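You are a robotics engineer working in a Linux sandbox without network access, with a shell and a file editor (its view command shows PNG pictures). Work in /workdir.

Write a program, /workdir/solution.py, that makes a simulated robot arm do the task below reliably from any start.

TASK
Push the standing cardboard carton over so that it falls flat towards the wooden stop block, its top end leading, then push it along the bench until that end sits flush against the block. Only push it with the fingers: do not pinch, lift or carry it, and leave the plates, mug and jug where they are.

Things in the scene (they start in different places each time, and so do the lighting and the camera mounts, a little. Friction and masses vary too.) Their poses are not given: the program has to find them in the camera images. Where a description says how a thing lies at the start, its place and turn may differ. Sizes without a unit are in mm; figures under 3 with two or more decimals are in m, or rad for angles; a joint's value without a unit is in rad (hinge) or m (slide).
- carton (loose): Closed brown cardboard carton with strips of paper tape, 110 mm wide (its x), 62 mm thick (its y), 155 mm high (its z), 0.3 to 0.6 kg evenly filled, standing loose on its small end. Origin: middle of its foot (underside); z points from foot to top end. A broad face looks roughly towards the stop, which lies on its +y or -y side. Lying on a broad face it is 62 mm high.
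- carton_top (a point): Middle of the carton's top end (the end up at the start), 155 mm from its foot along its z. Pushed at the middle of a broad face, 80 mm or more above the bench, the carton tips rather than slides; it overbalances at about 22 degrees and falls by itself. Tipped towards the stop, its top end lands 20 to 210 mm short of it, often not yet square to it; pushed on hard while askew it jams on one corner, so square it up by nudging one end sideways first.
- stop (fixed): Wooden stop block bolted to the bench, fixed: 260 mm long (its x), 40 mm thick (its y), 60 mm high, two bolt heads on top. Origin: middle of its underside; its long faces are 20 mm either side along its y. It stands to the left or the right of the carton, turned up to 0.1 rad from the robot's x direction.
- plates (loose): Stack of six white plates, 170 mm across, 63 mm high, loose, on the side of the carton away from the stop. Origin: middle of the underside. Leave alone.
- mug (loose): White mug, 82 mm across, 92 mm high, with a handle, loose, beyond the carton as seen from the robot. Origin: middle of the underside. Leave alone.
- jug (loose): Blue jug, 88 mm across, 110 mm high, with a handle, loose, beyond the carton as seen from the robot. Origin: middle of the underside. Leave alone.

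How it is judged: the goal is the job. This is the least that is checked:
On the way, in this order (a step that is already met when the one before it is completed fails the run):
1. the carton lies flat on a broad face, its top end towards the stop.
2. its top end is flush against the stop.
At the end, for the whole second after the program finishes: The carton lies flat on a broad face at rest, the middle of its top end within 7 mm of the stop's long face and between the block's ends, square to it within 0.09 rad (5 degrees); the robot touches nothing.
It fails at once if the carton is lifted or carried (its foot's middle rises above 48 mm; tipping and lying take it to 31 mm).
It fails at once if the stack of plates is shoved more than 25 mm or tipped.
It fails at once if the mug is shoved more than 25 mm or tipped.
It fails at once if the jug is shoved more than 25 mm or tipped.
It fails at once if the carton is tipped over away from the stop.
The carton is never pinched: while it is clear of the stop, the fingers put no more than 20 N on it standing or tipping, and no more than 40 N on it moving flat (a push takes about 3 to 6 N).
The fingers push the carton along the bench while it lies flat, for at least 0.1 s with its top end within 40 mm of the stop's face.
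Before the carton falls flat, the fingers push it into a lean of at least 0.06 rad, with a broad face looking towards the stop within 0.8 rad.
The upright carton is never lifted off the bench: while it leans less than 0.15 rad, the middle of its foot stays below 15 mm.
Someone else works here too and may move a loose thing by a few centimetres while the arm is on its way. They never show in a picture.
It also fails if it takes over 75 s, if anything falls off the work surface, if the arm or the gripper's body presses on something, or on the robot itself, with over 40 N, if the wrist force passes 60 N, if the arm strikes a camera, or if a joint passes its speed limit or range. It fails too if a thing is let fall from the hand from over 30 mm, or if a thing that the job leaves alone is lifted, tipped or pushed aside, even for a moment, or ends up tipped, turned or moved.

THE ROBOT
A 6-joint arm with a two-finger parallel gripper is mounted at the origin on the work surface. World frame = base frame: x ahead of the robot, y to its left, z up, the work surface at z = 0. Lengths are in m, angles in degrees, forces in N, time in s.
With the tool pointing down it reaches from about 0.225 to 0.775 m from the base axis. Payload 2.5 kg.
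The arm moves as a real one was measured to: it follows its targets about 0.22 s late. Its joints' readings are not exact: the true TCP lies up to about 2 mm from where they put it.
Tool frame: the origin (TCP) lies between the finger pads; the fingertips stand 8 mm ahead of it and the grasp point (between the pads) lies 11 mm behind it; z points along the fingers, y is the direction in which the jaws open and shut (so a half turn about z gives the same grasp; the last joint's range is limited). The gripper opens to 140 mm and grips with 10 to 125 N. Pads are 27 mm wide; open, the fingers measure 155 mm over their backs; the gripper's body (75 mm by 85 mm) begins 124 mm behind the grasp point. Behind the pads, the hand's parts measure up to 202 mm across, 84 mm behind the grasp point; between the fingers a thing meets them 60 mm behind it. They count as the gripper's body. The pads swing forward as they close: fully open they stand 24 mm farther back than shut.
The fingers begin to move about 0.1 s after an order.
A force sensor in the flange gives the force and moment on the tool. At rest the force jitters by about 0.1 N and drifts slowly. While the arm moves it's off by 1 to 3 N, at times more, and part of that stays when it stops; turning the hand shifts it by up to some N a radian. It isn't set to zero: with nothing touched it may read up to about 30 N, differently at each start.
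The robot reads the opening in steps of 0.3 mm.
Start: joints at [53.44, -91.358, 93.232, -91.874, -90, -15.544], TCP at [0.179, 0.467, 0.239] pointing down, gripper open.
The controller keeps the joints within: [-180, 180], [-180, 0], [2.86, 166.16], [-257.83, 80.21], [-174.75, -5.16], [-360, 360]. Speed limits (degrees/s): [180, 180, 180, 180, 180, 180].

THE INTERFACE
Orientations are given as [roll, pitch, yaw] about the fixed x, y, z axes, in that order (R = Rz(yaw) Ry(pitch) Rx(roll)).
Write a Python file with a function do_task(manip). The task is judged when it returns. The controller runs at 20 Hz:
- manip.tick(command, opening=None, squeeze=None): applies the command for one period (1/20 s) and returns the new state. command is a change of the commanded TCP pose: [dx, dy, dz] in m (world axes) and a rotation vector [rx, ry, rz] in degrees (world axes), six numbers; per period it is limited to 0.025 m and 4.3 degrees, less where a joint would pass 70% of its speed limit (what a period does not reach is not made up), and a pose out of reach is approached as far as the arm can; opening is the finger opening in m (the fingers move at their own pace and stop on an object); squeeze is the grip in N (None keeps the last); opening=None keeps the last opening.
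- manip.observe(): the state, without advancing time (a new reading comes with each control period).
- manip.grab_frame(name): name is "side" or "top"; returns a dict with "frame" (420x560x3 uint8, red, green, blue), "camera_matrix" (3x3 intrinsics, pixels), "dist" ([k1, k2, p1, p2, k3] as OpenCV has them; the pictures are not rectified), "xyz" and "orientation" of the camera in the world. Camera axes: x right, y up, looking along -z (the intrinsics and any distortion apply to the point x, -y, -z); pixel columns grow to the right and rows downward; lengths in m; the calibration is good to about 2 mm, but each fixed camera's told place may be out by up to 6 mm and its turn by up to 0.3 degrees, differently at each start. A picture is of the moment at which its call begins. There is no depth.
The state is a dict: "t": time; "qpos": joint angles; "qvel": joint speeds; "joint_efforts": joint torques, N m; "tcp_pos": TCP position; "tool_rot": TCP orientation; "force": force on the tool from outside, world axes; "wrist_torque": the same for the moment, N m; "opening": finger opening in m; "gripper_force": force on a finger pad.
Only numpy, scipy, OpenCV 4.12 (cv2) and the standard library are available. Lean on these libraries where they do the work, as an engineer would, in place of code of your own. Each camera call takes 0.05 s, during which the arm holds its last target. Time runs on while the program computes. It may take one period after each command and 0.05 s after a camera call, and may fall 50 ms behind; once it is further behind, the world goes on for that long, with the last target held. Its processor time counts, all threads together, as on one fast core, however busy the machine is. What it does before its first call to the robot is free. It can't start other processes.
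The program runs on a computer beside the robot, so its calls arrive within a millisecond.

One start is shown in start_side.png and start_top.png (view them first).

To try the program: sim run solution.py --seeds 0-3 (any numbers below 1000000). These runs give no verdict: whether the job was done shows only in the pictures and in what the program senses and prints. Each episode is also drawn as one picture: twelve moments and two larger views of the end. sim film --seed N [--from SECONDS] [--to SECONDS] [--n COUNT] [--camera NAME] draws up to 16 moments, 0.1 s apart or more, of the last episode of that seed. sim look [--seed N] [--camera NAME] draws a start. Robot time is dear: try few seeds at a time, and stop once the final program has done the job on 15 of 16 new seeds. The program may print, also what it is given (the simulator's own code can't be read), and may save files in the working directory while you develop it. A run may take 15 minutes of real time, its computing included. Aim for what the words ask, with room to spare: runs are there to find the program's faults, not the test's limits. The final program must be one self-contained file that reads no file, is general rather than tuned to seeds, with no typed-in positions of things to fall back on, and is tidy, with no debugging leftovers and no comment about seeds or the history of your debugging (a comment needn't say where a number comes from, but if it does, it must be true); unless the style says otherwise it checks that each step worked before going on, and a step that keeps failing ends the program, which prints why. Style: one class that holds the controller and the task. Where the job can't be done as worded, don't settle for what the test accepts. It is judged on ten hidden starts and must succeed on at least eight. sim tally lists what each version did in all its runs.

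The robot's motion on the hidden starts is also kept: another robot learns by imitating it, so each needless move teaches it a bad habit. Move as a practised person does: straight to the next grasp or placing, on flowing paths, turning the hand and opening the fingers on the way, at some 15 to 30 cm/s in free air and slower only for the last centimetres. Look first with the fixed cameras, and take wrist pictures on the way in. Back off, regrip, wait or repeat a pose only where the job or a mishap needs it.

View /workdir/start_side.png

View /workdir/start_top.png

```bash
cd /workdir; ls -la; sim --help; nproc; python3 -c "import cv2,scipy,numpy;print(cv2.__version__,scipy.__version__)"
```

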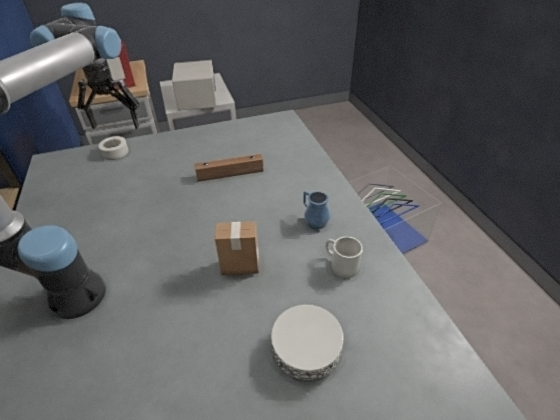

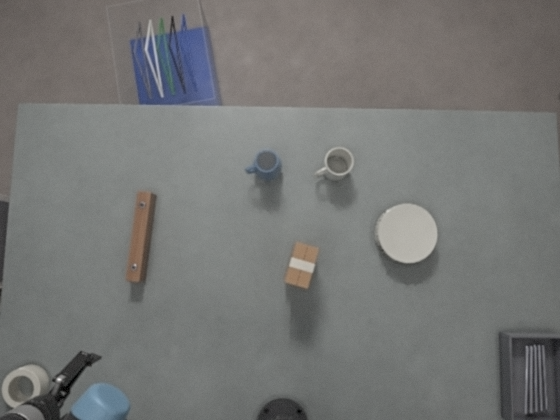

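```text
total 568
drwxr-xr-x  3 agent agent   4096 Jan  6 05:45 .
drwxr-xr-x 23 root  root    4096 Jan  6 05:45 ..
drwxr-xr-x  2 agent agent   4096 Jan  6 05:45 pics
-rw-r--r--  1 agent agent 294237 Jan  1  1970 start_side.png
-rw-r--r--  1 agent agent 272179 Jan  1  1970 start_top.png
usage: sim [-h] {run,look,film,tally} ...

positional arguments:
  {run,look,film,tally}

options:
  -h, --help            show this help message and exit
4
4.12.0 1.16.1
```

```bash
cd /workdir; for c in run look film tally; do sim $c --help; done; for s in 1 2 3 4 5 6 7 8; do sim look --seed $s; done; ls pics
```

```text
usage: sim run [-h] [--seeds SEEDS] [--film] program

positional arguments:
  program

options:
  -h, --help     show this help message and exit
  --seeds SEEDS
  --film
usage: sim look [-h] [--seed SEED] [--camera CAMERA]

options:
  -h, --help       show this help message and exit
  --seed SEED
  --camera CAMERA
usage: sim film [-h] [--seed SEED] [--from START] [--to STOP] [--n N]
                [--camera CAMERA]

options:
  -h, --help       show this help message and exit
  --seed SEED
  --from START
  --to STOP
  --n N
  --camera CAMERA
usage: sim tally [-h] [program]

positional arguments:
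  program

options:
  -h, --help  show this help message and exit
picture: /workdir/pics/look_1.png
picture: /workdir/pics/look_2.png
picture: /workdir/pics/look_3.png
picture: /workdir/pics/look_4.png
picture: /workdir/pics/look_5.png
picture: /workdir/pics/look_6.png
picture: /workdir/pics/look_7.png
picture: /workdir/pics/look_8.png
look_1.png
look_2.png
look_3.png
look_4.png
look_5.png
look_6.png
look_7.png
look_8.png
```

```bash
cd /workdir; python3 -c "
import cv2,numpy as np
im=[cv2.imread(f'pics/look_{i}.png') for i in range(1,9)]
print(im[0].shape)
cv2.imwrite('m.png',np.vstack([np.hstack(im[i:i+2]) for i in range(0,8,2)]))"
```

View /workdir/m.png

```text
(420, 560, 3)
```

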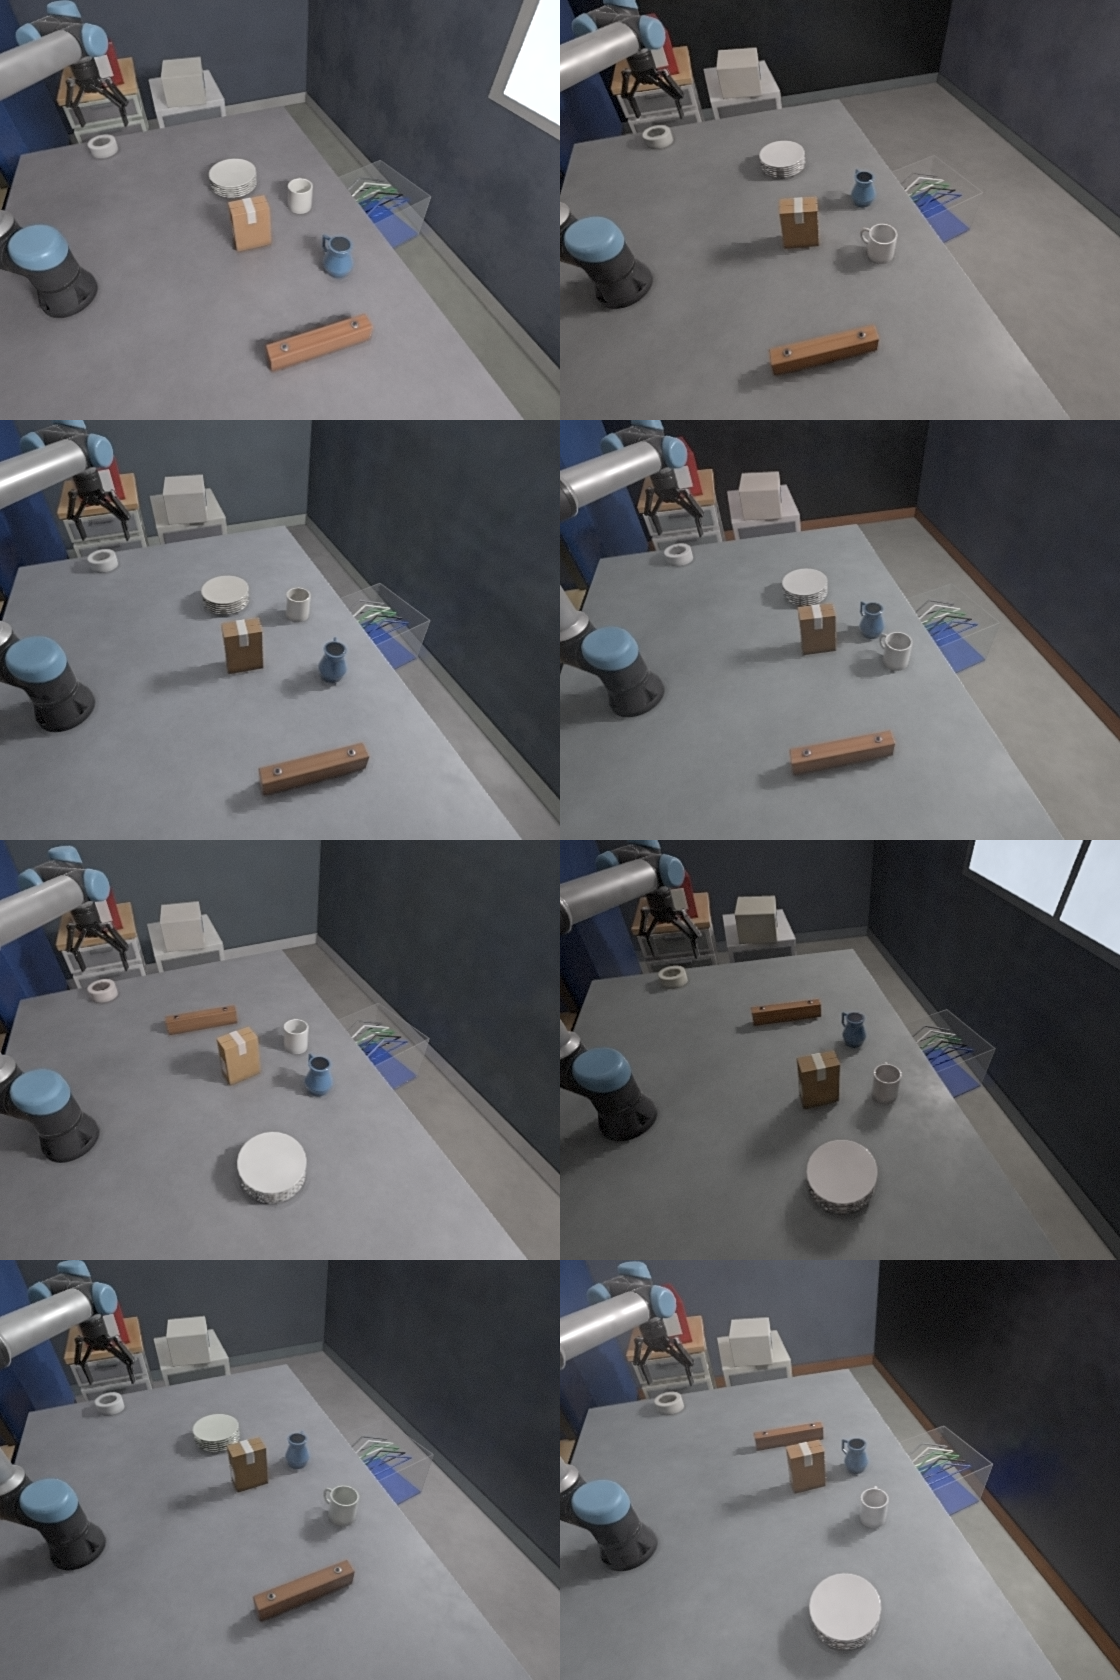

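```bash
cd /workdir; mkdir -p d; cat > probe.py <<'E'
import pickle,os,time
def do_task(m):
    s=m.observe()
    fr={n:m.grab_frame(n) for n in("top","side")}
    k=len(os.listdir('d'))
    pickle.dump((s,fr),open(f'd/s{time.time_ns()}.pkl','wb'))
    print(s)
    for n in fr: print({a:b for a,b in fr[n].items() if a!='frame'})
E
sim run probe.py --seeds 0-7 | cut -c1-900 | head -60; ls d
```

```text
seed 0: ran (1.4 s)
  peaks (forces smoothed over 0.04 s; joint_speed as a share of its limit): {'wrist_N': 0.02, 'joint_speed': 0.0}
  printed:
    {'t': 0.0, 'qpos': array([ 53.439086  , -91.35812043,  93.23237997, -91.87378245,
           -90.00021046, -15.5454909 ]), 'qvel': array([ 0.06534376, -0.04779299, -0.16135114, -0.03709823, -0.14196591,
            0.01444519]), 'joint_efforts': array([ 3.73899724e-03, -2.25172742e+01, -2.37166999e+01, -2.64812995e+00,
           -1.10451463e-03,  1.70191757e-03]), 'tcp_pos': array([0.17931518, 0.46674455, 0.23919296]), 'tool_rot': array([1.79999925e+02, 5.16041041e-04, 6.89845769e+01]), 'force': array([ 3.10311885,  5.78233579, -9.67381123]), 'wrist_torque': array([ 0.14144899, -0.18182835, -0.0620137 ]), 'gripper_force': 0.0, 'opening': 0.139916}
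    {'camera_matrix': array([[416.57740213,   0.        , 280.96921274],
           [  0.        , 416.57740213, 208.23615228],
           [  0.        ,   0.        ,   1.        ]]), 'dist': array([-0.02019068,  0.        ,  0.        ,  0.        ,  0.        ]), 'xyz': array([0.48051193, 0.00508453, 1.24325475]), 'orientation': array([  8.11312609,  -0.10689807, -90.41960745])}
    {'camera_matrix': array([[376.4674439 ,   0.        , 278.91734723],
           [  0.        , 376.4674439 , 207.49616716],
           [  0.        ,   0.        ,   1.        ]]), 'dist': array([-0.02234962,  0.        ,  0.        ,  0.        ,  0.        ]), 'xyz': array([ 0.37337115, -0.803282  ,  0.86959123]), 'orientation': array([ 48.29964801,  -0.34473429, -18.17280613])}
seed 1: ran (1.4 s)
  peaks (forces smoothed over 0.04 s; joint_speed as a share of its limit): {'wrist_N': 0.02, 'joint_speed': 0.0}
  printed:
    {'t': 0.0, 'qpos': array([ 53.43977355, -91.35812043,  93.23169242, -91.87447   ,
           -90.00021046, -15.5441158 ]), 'qvel': array([-0.03294791,  0.02149578, -0.14038723,  0.01614262,  0.13154914,
            0.13846671]), 'joint_efforts': array([ 4.71092010e-03, -2.25231514e+01, -2.37144817e+01, -2.64746435e+00,
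            3.84818793e-03,  4.08286275e-03]), 'tcp_pos': array([0.17931447, 0.4667533 , 0.23920006]), 'tool_rot': array([ 1.79999557e+02, -8.08764409e-04,  6.89838894e+01]), 'force': array([ 0.81084255, -5.64213217, -2.49802148]), 'wrist_torque': array([-0.04974462,  0.02906974, -0.06268786]), 'gripper_force': 0.0, 'opening': 0.139916}
    {'camera_matrix': array([[416.57740213,   0.        , 280.96921274],
           [  0.        , 416.57740213, 208.23615228],
           [  0.        ,   0.        ,   1.        ]]), 'dist': array([-0.02019068,  0.        ,  0.        ,  0.        ,  0.        ]), 'xyz': array([0.46300591, 0.01565708, 1.26431415]), 'orientation': array([  8.62155799,   0.21637924, -91.14432995])}
    {'camera_matrix': array([[376.4674439 ,   0.        , 278.91734723],
           [  0.        , 376.4674439 , 207.49616716],
           [  0.        ,   0.        ,   1.        ]]), 'dist': array([-0.02234962,  0.        ,  0.        ,  0.        ,  0.        ]), 'xyz': array([ 0.37293784, -0.78895309,  0.88400958]), 'orientation': array([ 47.59088613,   1.18691285, -19.51875398])}
seed 2: ran (1.4 s)
  peaks (forces smoothed over 0.04 s; joint_speed as a share of its limit): {'wrist_N': 0.02, 'joint_speed': 0.0}
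  printed:
    {'t': 0.0, 'qpos': array([ 53.4404611 , -91.35812043,  93.23237997, -91.87378245,
           -90.00089801, -15.54342825]), 'qvel': array([-0.050673  , -0.06724792,  0.07137704,  0.07334193,  0.06267682,
           -0.09006949]), 'joint_efforts': array([ 3.75509816e-03, -2.25271022e+01, -2.37168751e+01, -2.64821930e+00,
           -6.97831308e-04, -3.31934439e-03]), 'tcp_pos': array([0.17930721, 0.46674645, 0.23919296]), 'tool_rot': array([1.79999263e+02, 7.00280049e-04, 6.89838893e+01]), 'force': array([-0.23363806, -2.04339771, -8.33631006]), 'wrist_torque': array([ 0.07230692,  0.1146564 , -0.02835507]), 'gripper_force': 0.0, 'opening': 0.139916}
    {'camera_matrix': array([[416.57740213,   0.        , 280.96921274],
           [  0.        , 416.57740213, 208.23615228],
           [  0.        ,   0.        ,   1.        ]]), 'dist': array([-0.02019068,  0.        ,  0.        ,  0.        ,  0.        ]), 'xyz': array([0.4744353 , 0.03261239, 1.26962355]), 'orientation': array([  8.34079423,  -1.54591773, -89.17028128])}
    {'camera_matrix': array([[376.4674439 ,   0.        , 278.91734723],
           [  0.        , 376.4674439 , 207.49616716],
           [  0.        ,   0.        ,   1.        ]]), 'dist': array([-0.02234962,  0.        ,  0.        ,  0.        ,  0.        ]), 'xyz': array([ 0.36921129, -0.78502185,  0.90576622]), 'orientation': array([ 46.44318251,  -0.60300753, -19.4101951 ])}
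seed 3: ran (1.4 s)
  peaks (forces smoothed over 0.04 s; joint_speed as a share of its limit): {'wrist_N': 0.02, 'joint_speed': 0.0}
  printed:
    {'t': 0.0, 'qpos': array([ 53.43977355, -91.35812043,  93.23169242, -91.87378245,
           -89.99952291, -15.5441158 ]), 'qvel': array([-0.07408094,  0.06745759, -0.00345543,  0.10163593, -0.05152819,
           -0.05669053]), 'joint_efforts': array([ 3.87144737e-06, -2.25337398e+01, -2.37178848e+01, -2.64319101e+00,
            1.41714369e-03, -7.33592414e-04]), 'tcp_pos': array([0.17930883, 0.46675246, 0.23919886]), 'tool_rot': array([-1.79999597e+02, -3.30612237e-04,  6.89838894e+01]), 'force': array([2.76871586, 0.08006124, 0.43668512]), 'wrist_torque': array([-0.00557916, -0.03575424, -0.01167912]), 'gripper_force': 0.0, 'opening': 0.139916}
    {'camera_matrix': array([[416.57740213,   0.        , 280.96921274],
           [  0.        , 416.57740213, 208.23615228],
           [  0.        ,   0.        ,   1.        ]]), 'dist': array([-0.02019068,  0.        ,  0.        ,  0.        ,  0.        ]), 'xyz': array([0.48746502, 0.01581414, 1.27053389]), 'orientation': array([  6.63086432,   0.42935661, -88.6658968 ])}
    {'camera_matrix': array([[376.4674439 ,   0.        , 278.91734723],
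           [  0.        , 376.4674439 , 207.49616716],
           [  0.        ,   0.        ,   1.        ]]), 'dist': array([-0.02234962,  0.        ,  0.        ,  0.        ,  0.        ]), 'xyz': array([ 0.35291759, -0.77942765,  0.87028678]), 'orientation': array([ 47.84341304,  -0.54906452, -19.11171495])}
seed 4: ran (1.4 s)
  peaks (forces smoothed over 0.04 s; joint_speed as a share of its limit): {'wrist_N': 0.02, 'joint_speed': 0.0}
  printed:
    {'t': 0.0, 'qpos': array([ 53.43977355, -91.35812043,  93.23169242, -91.8730949 ,
           -90.00021046, -15.5441158 ]), 'qvel': array([-0.02126811,  0.03009787, -0.05943979, -0.04138755, -0.08905247,
            0.04825588]), 'joint_efforts': array([ 2.97346579e-03, -2.25305797e+01, -2.37179049e+01, -2.64644194e+00,
           -4.70607808e-03, -2.54347103e-03]), 'tcp_pos': array([0.17930967, 0.46674682, 0.23919766]), 'tool_rot': array([1.79999925e+02, 5.16039243e-04, 6.89838894e+01]), 'force': array([-6.99413109, -0.66793265, -2.06793502]), 'wrist_torque': array([ 0.00425553,  0.21622509, -0.06447343]), 'gripper_force': 0.0, 'opening': 0.139916}
    {'camera_matrix': array([[416.57740213,   0.        , 280.96921274],
s1799214366304206257.pkl
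s1799214366329700470.pkl
s1799214366334215754.pkl
s1799214367191708938.pkl
s1799214369889275855.pkl
s1799214369900180525.pkl
s1799214370704118524.pkl
s1799214371253453868.pkl
```

```bash
cd /workdir; cat > v.py <<'E'
import pickle,glob,cv2,numpy as np
D=[pickle.load(open(f,'rb')) for f in sorted(glob.glob('d/s*.pkl'))]
im=[d[1]['top']['frame'][:,:,::-1] for d in D]
cv2.imwrite('m.png',np.vstack([np.hstack(im[i:i+2]) for i in range(0,8,2)]))
def ch(f):
    f=cv2.GaussianBlur(f.astype(np.float32),(0,0),.7); 
    return np.clip(128+400*(f[...,0]-f[...,2])/(f.sum(2)+20),0,255).astype(np.uint8)
cv2.imwrite('m2.png',np.vstack([np.hstack([ch(d[1][n]['frame']) for d in D[i:i+2] for n in ('top','side')]) for i in range(0,8,2)]))
E
python3 v.py
```

View /workdir/m.png

View /workdir/m2.png

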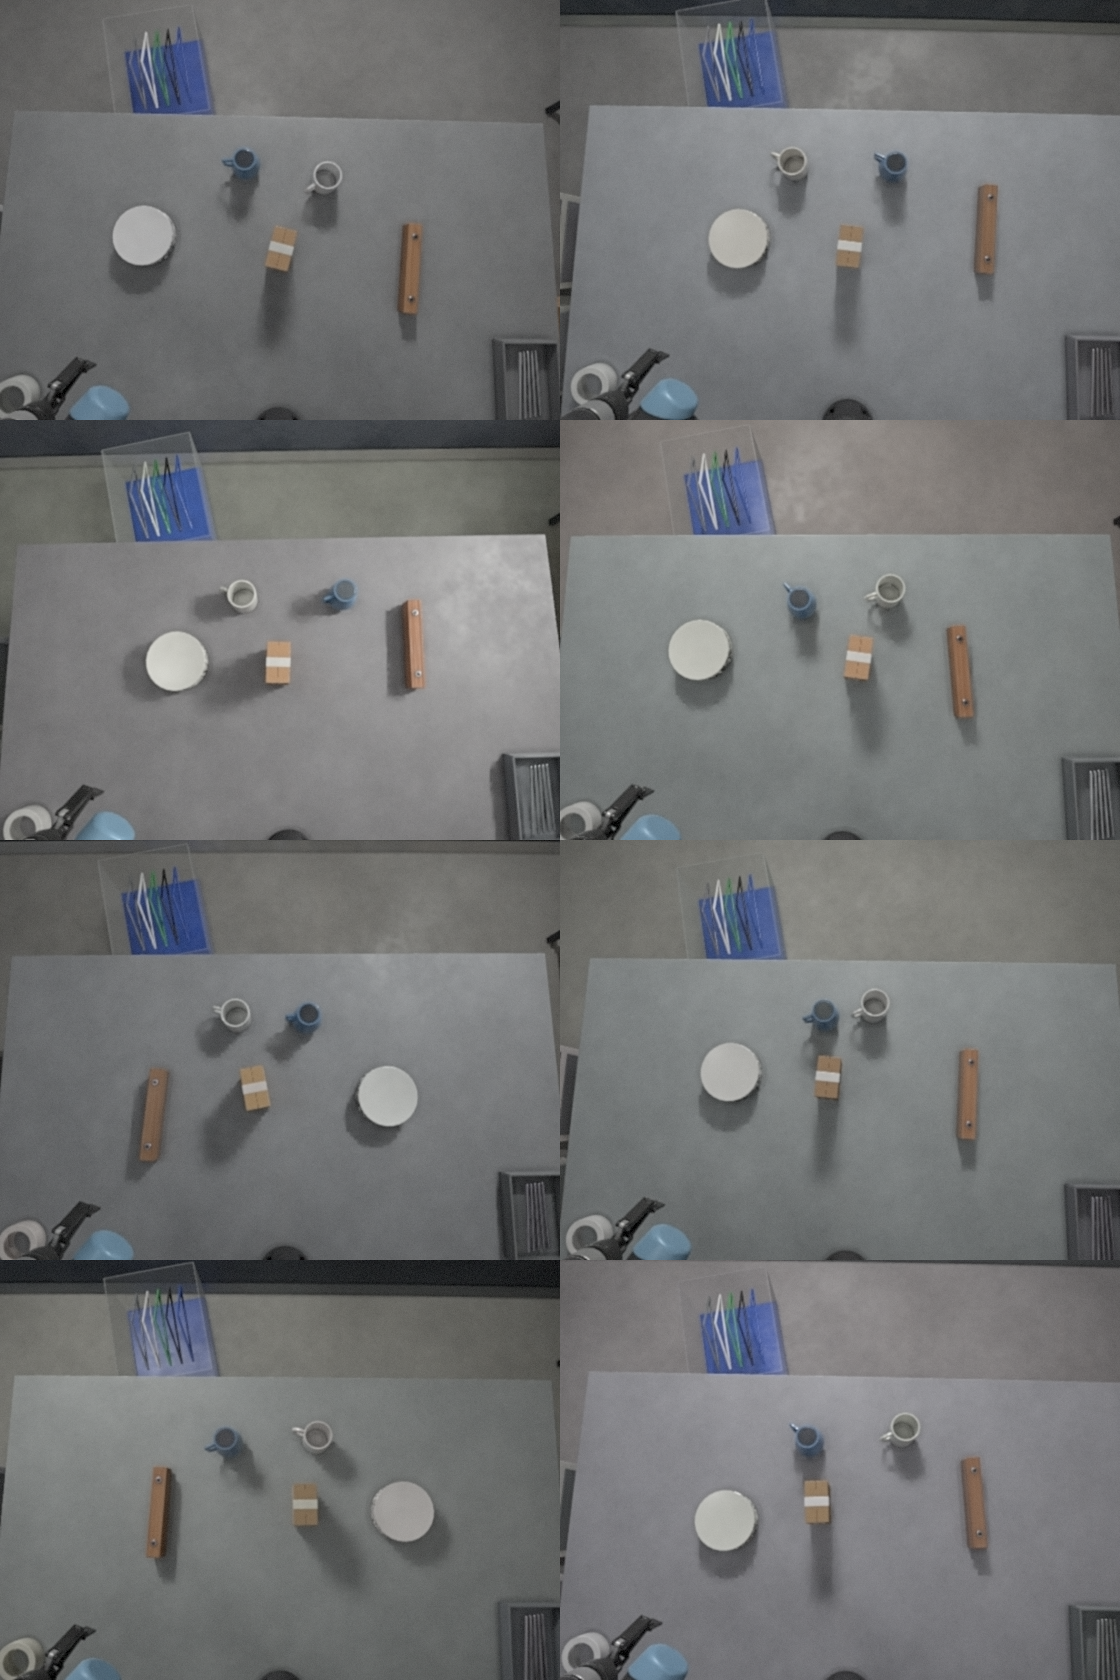

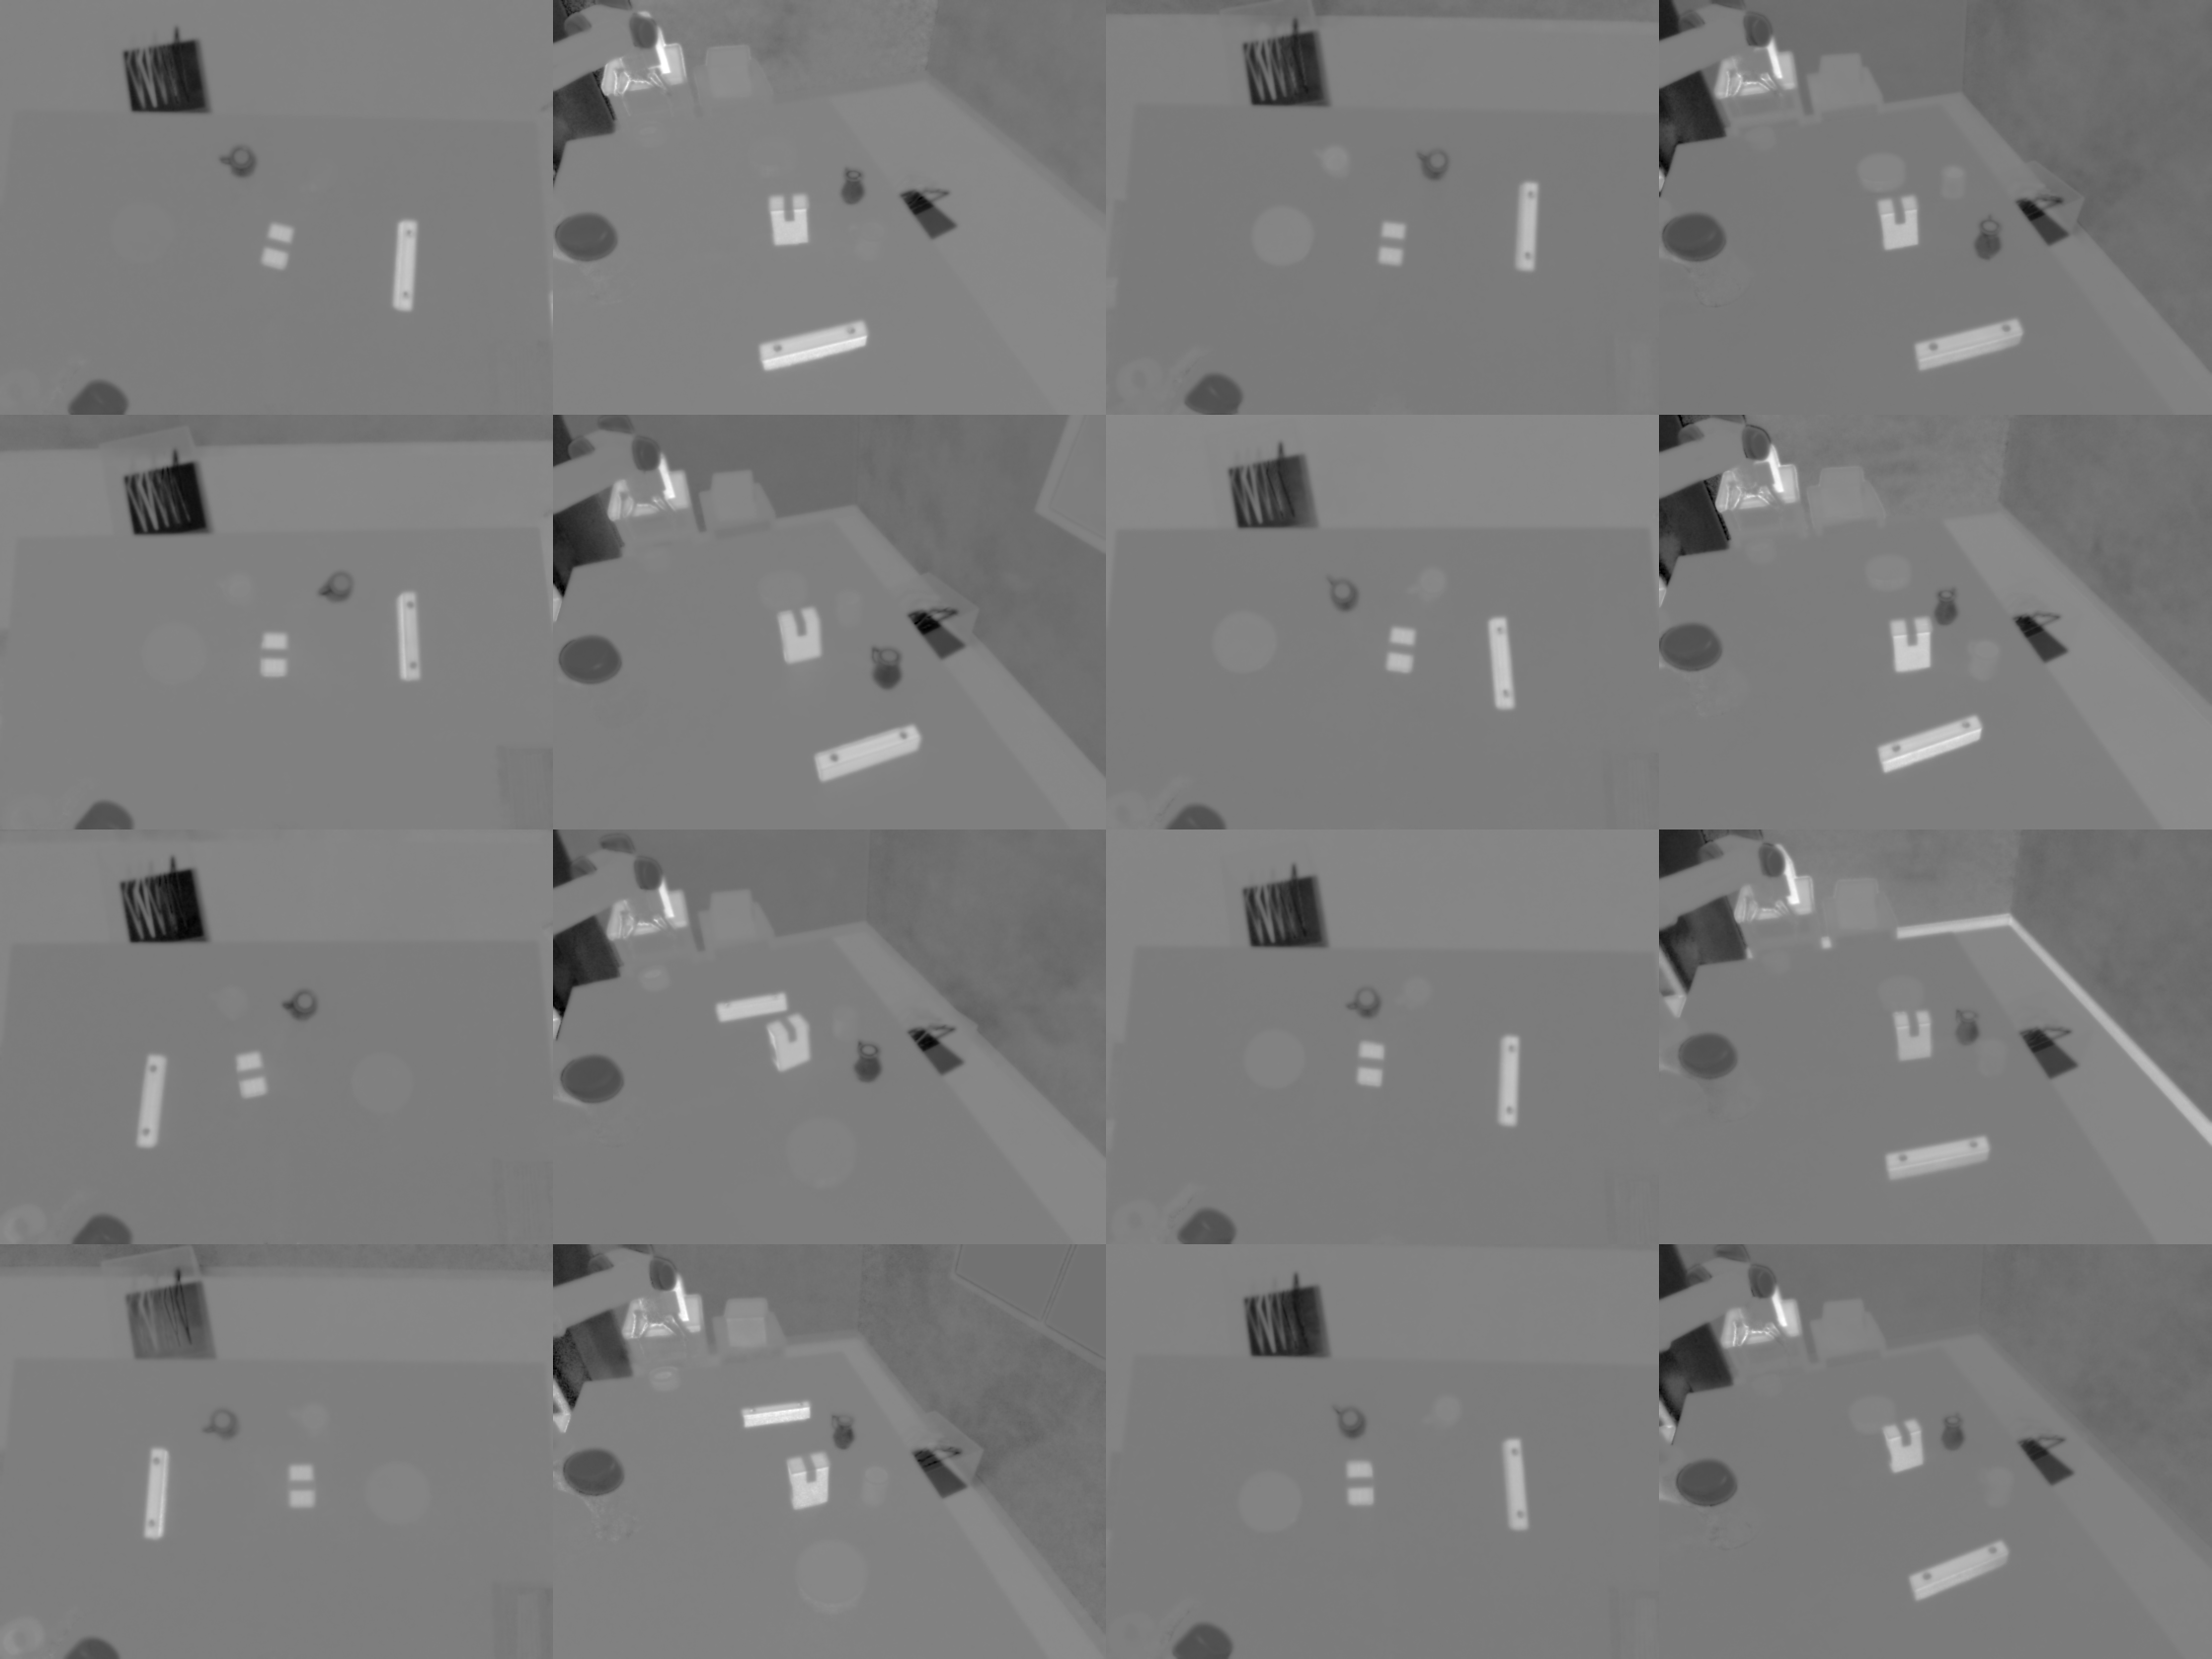

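```bash
cd /workdir; mkdir -p looks; time (for s in $(seq 100 159); do sim look --seed $s --camera top >/dev/null; mv pics/look_$s*.png looks/$s.png; done); python3 -c "
import cv2,numpy as np,glob
im=[cv2.imread(f)[110:350,90:470] for f in sorted(glob.glob('looks/*.png'))]
cv2.imwrite('m.png',np.vstack([np.hstack(im[i:i+5]) for i in range(0,30,5)]))
cv2.imwrite('m3.png',np.vstack([np.hstack(im[i:i+5]) for i in range(30,60,5)]))
a=cv2.imread('start_side.png')[140:300,180:380];b=cv2.imread('start_top.png')[140:300,120:380]
cv2.imwrite('m2.png',cv2.resize(np.hstack([a,b]),None,fx=4,fy=4,interpolation=cv2.INTER_CUBIC))"
```

View /workdir/m.png

View /workdir/m3.png

View /workdir/m2.png

```text
mv: cannot stat 'pics/look_100*.png': No such file or directory
mv: cannot stat 'pics/look_101*.png': No such file or directory
mv: cannot stat 'pics/look_102*.png': No such file or directory
mv: cannot stat 'pics/look_103*.png': No such file or directory
mv: cannot stat 'pics/look_104*.png': No such file or directory
mv: cannot stat 'pics/look_105*.png': No such file or directory
mv: cannot stat 'pics/look_106*.png': No such file or directory
mv: cannot stat 'pics/look_107*.png': No such file or directory
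mv: cannot stat 'pics/look_108*.png': No such file or directory
mv: cannot stat 'pics/look_109*.png': No such file or directory
mv: cannot stat 'pics/look_110*.png': No such file or directory
mv: cannot stat 'pics/look_111*.png': No such file or directory
mv: cannot stat 'pics/look_112*.png': No such file or directory
mv: cannot stat 'pics/look_113*.png': No such file or directory
mv: cannot stat 'pics/look_114*.png': No such file or directory
mv: cannot stat 'pics/look_115*.png': No such file or directory
mv: cannot stat 'pics/look_116*.png': No such file or directory
mv: cannot stat 'pics/look_117*.png': No such file or directory
mv: cannot stat 'pics/look_118*.png': No such file or directory
mv: cannot stat 'pics/look_119*.png': No such file or directory
mv: cannot stat 'pics/look_120*.png': No such file or directory
mv: cannot stat 'pics/look_121*.png': No such file or directory
mv: cannot stat 'pics/look_122*.png': No such file or directory
mv: cannot stat 'pics/look_123*.png': No such file or directory
mv: cannot stat 'pics/look_124*.png': No such file or directory
mv: cannot stat 'pics/look_125*.png': No such file or directory
mv: cannot stat 'pics/look_126*.png': No such file or directory
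mv: cannot stat 'pics/look_127*.png': No such file or directory
mv: cannot stat 'pics/look_128*.png': No such file or directory
mv: cannot stat 'pics/look_129*.png': No such file or directory
mv: cannot stat 'pics/look_130*.png': No such file or directory
mv: cannot stat 'pics/look_131*.png': No such file or directory
mv: cannot stat 'pics/look_132*.png': No such file or directory
mv: cannot stat 'pics/look_133*.png': No such file or directory
mv: cannot stat 'pics/look_134*.png': No such file or directory
mv: cannot stat 'pics/look_135*.png': No such file or directory
mv: cannot stat 'pics/look_136*.png': No such file or directory
mv: cannot stat 'pics/look_137*.png': No such file or directory
mv: cannot stat 'pics/look_138*.png': No such file or directory
mv: cannot stat 'pics/look_139*.png': No such file or directory
mv: cannot stat 'pics/look_140*.png': No such file or directory
mv: cannot stat 'pics/look_141*.png': No such file or directory
mv: cannot stat 'pics/look_142*.png': No such file or directory
mv: cannot stat 'pics/look_143*.png': No such file or directory
mv: cannot stat 'pics/look_144*.png': No such file or directory
mv: cannot stat 'pics/look_145*.png': No such file or directory
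mv: cannot stat 'pics/look_146*.png': No such file or directory
mv: cannot stat 'pics/look_147*.png': No such file or directory
mv: cannot stat 'pics/look_148*.png': No such file or directory
mv: cannot stat 'pics/look_149*.png': No such file or directory
mv: cannot stat 'pics/look_150*.png': No such file or directory
mv: cannot stat 'pics/look_151*.png': No such file or directory
mv: cannot stat 'pics/look_152*.png': No such file or directory
mv: cannot stat 'pics/look_153*.png': No such file or directory
mv: cannot stat 'pics/look_154*.png': No such file or directory
mv: cannot stat 'pics/look_155*.png': No such file or directory
mv: cannot stat 'pics/look_156*.png': No such file or directory
mv: cannot stat 'pics/look_157*.png': No such file or directory
mv: cannot stat 'pics/look_158*.png': No such file or directory
mv: cannot stat 'pics/look_159*.png': No such file or directory

real	2m38.674s
user	0m2.817s
sys	0m0.859s
Traceback (most recent call last):
  File "<string>", line 4, in <module>
    cv2.imwrite('m.png',np.vstack([np.hstack(im[i:i+5]) for i in range(0,30,5)]))
                                   ~~~~~~~~~^^^^^^^^^^^
ValueError: need at least one array to concatenate
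```

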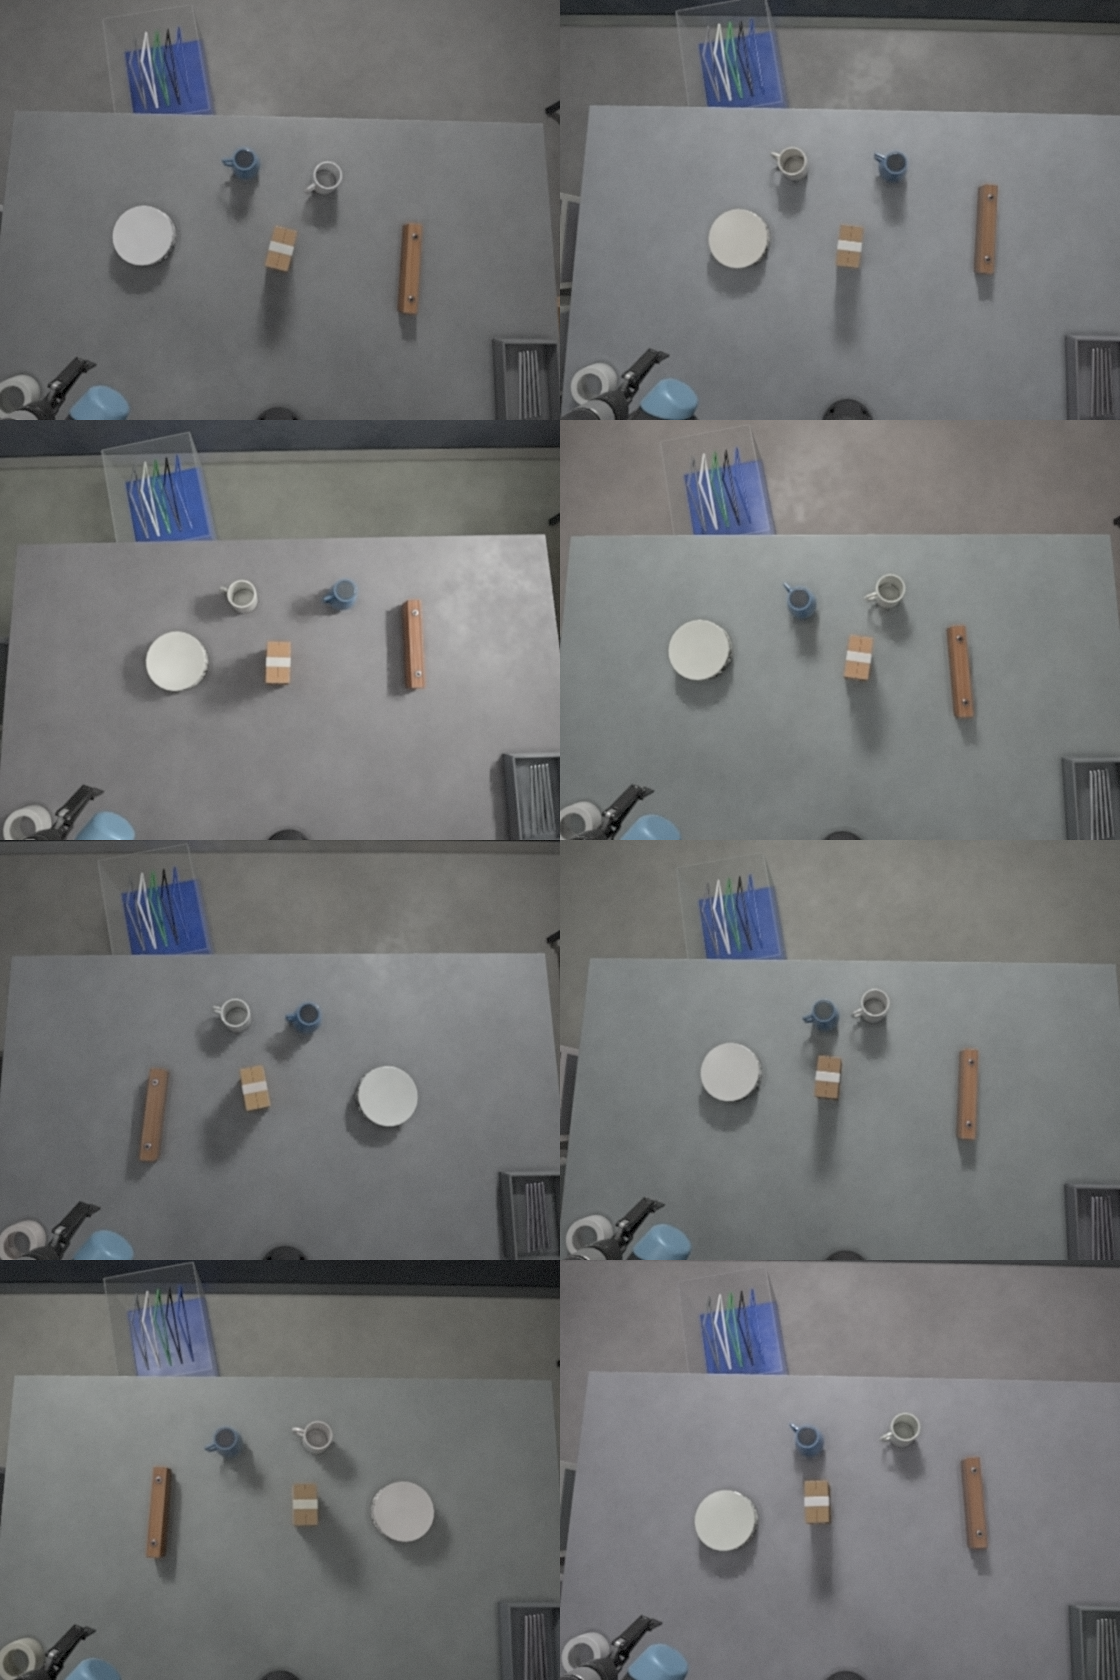

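```text
The path /workdir/m3.png does not exist. Please provide a valid path.
```

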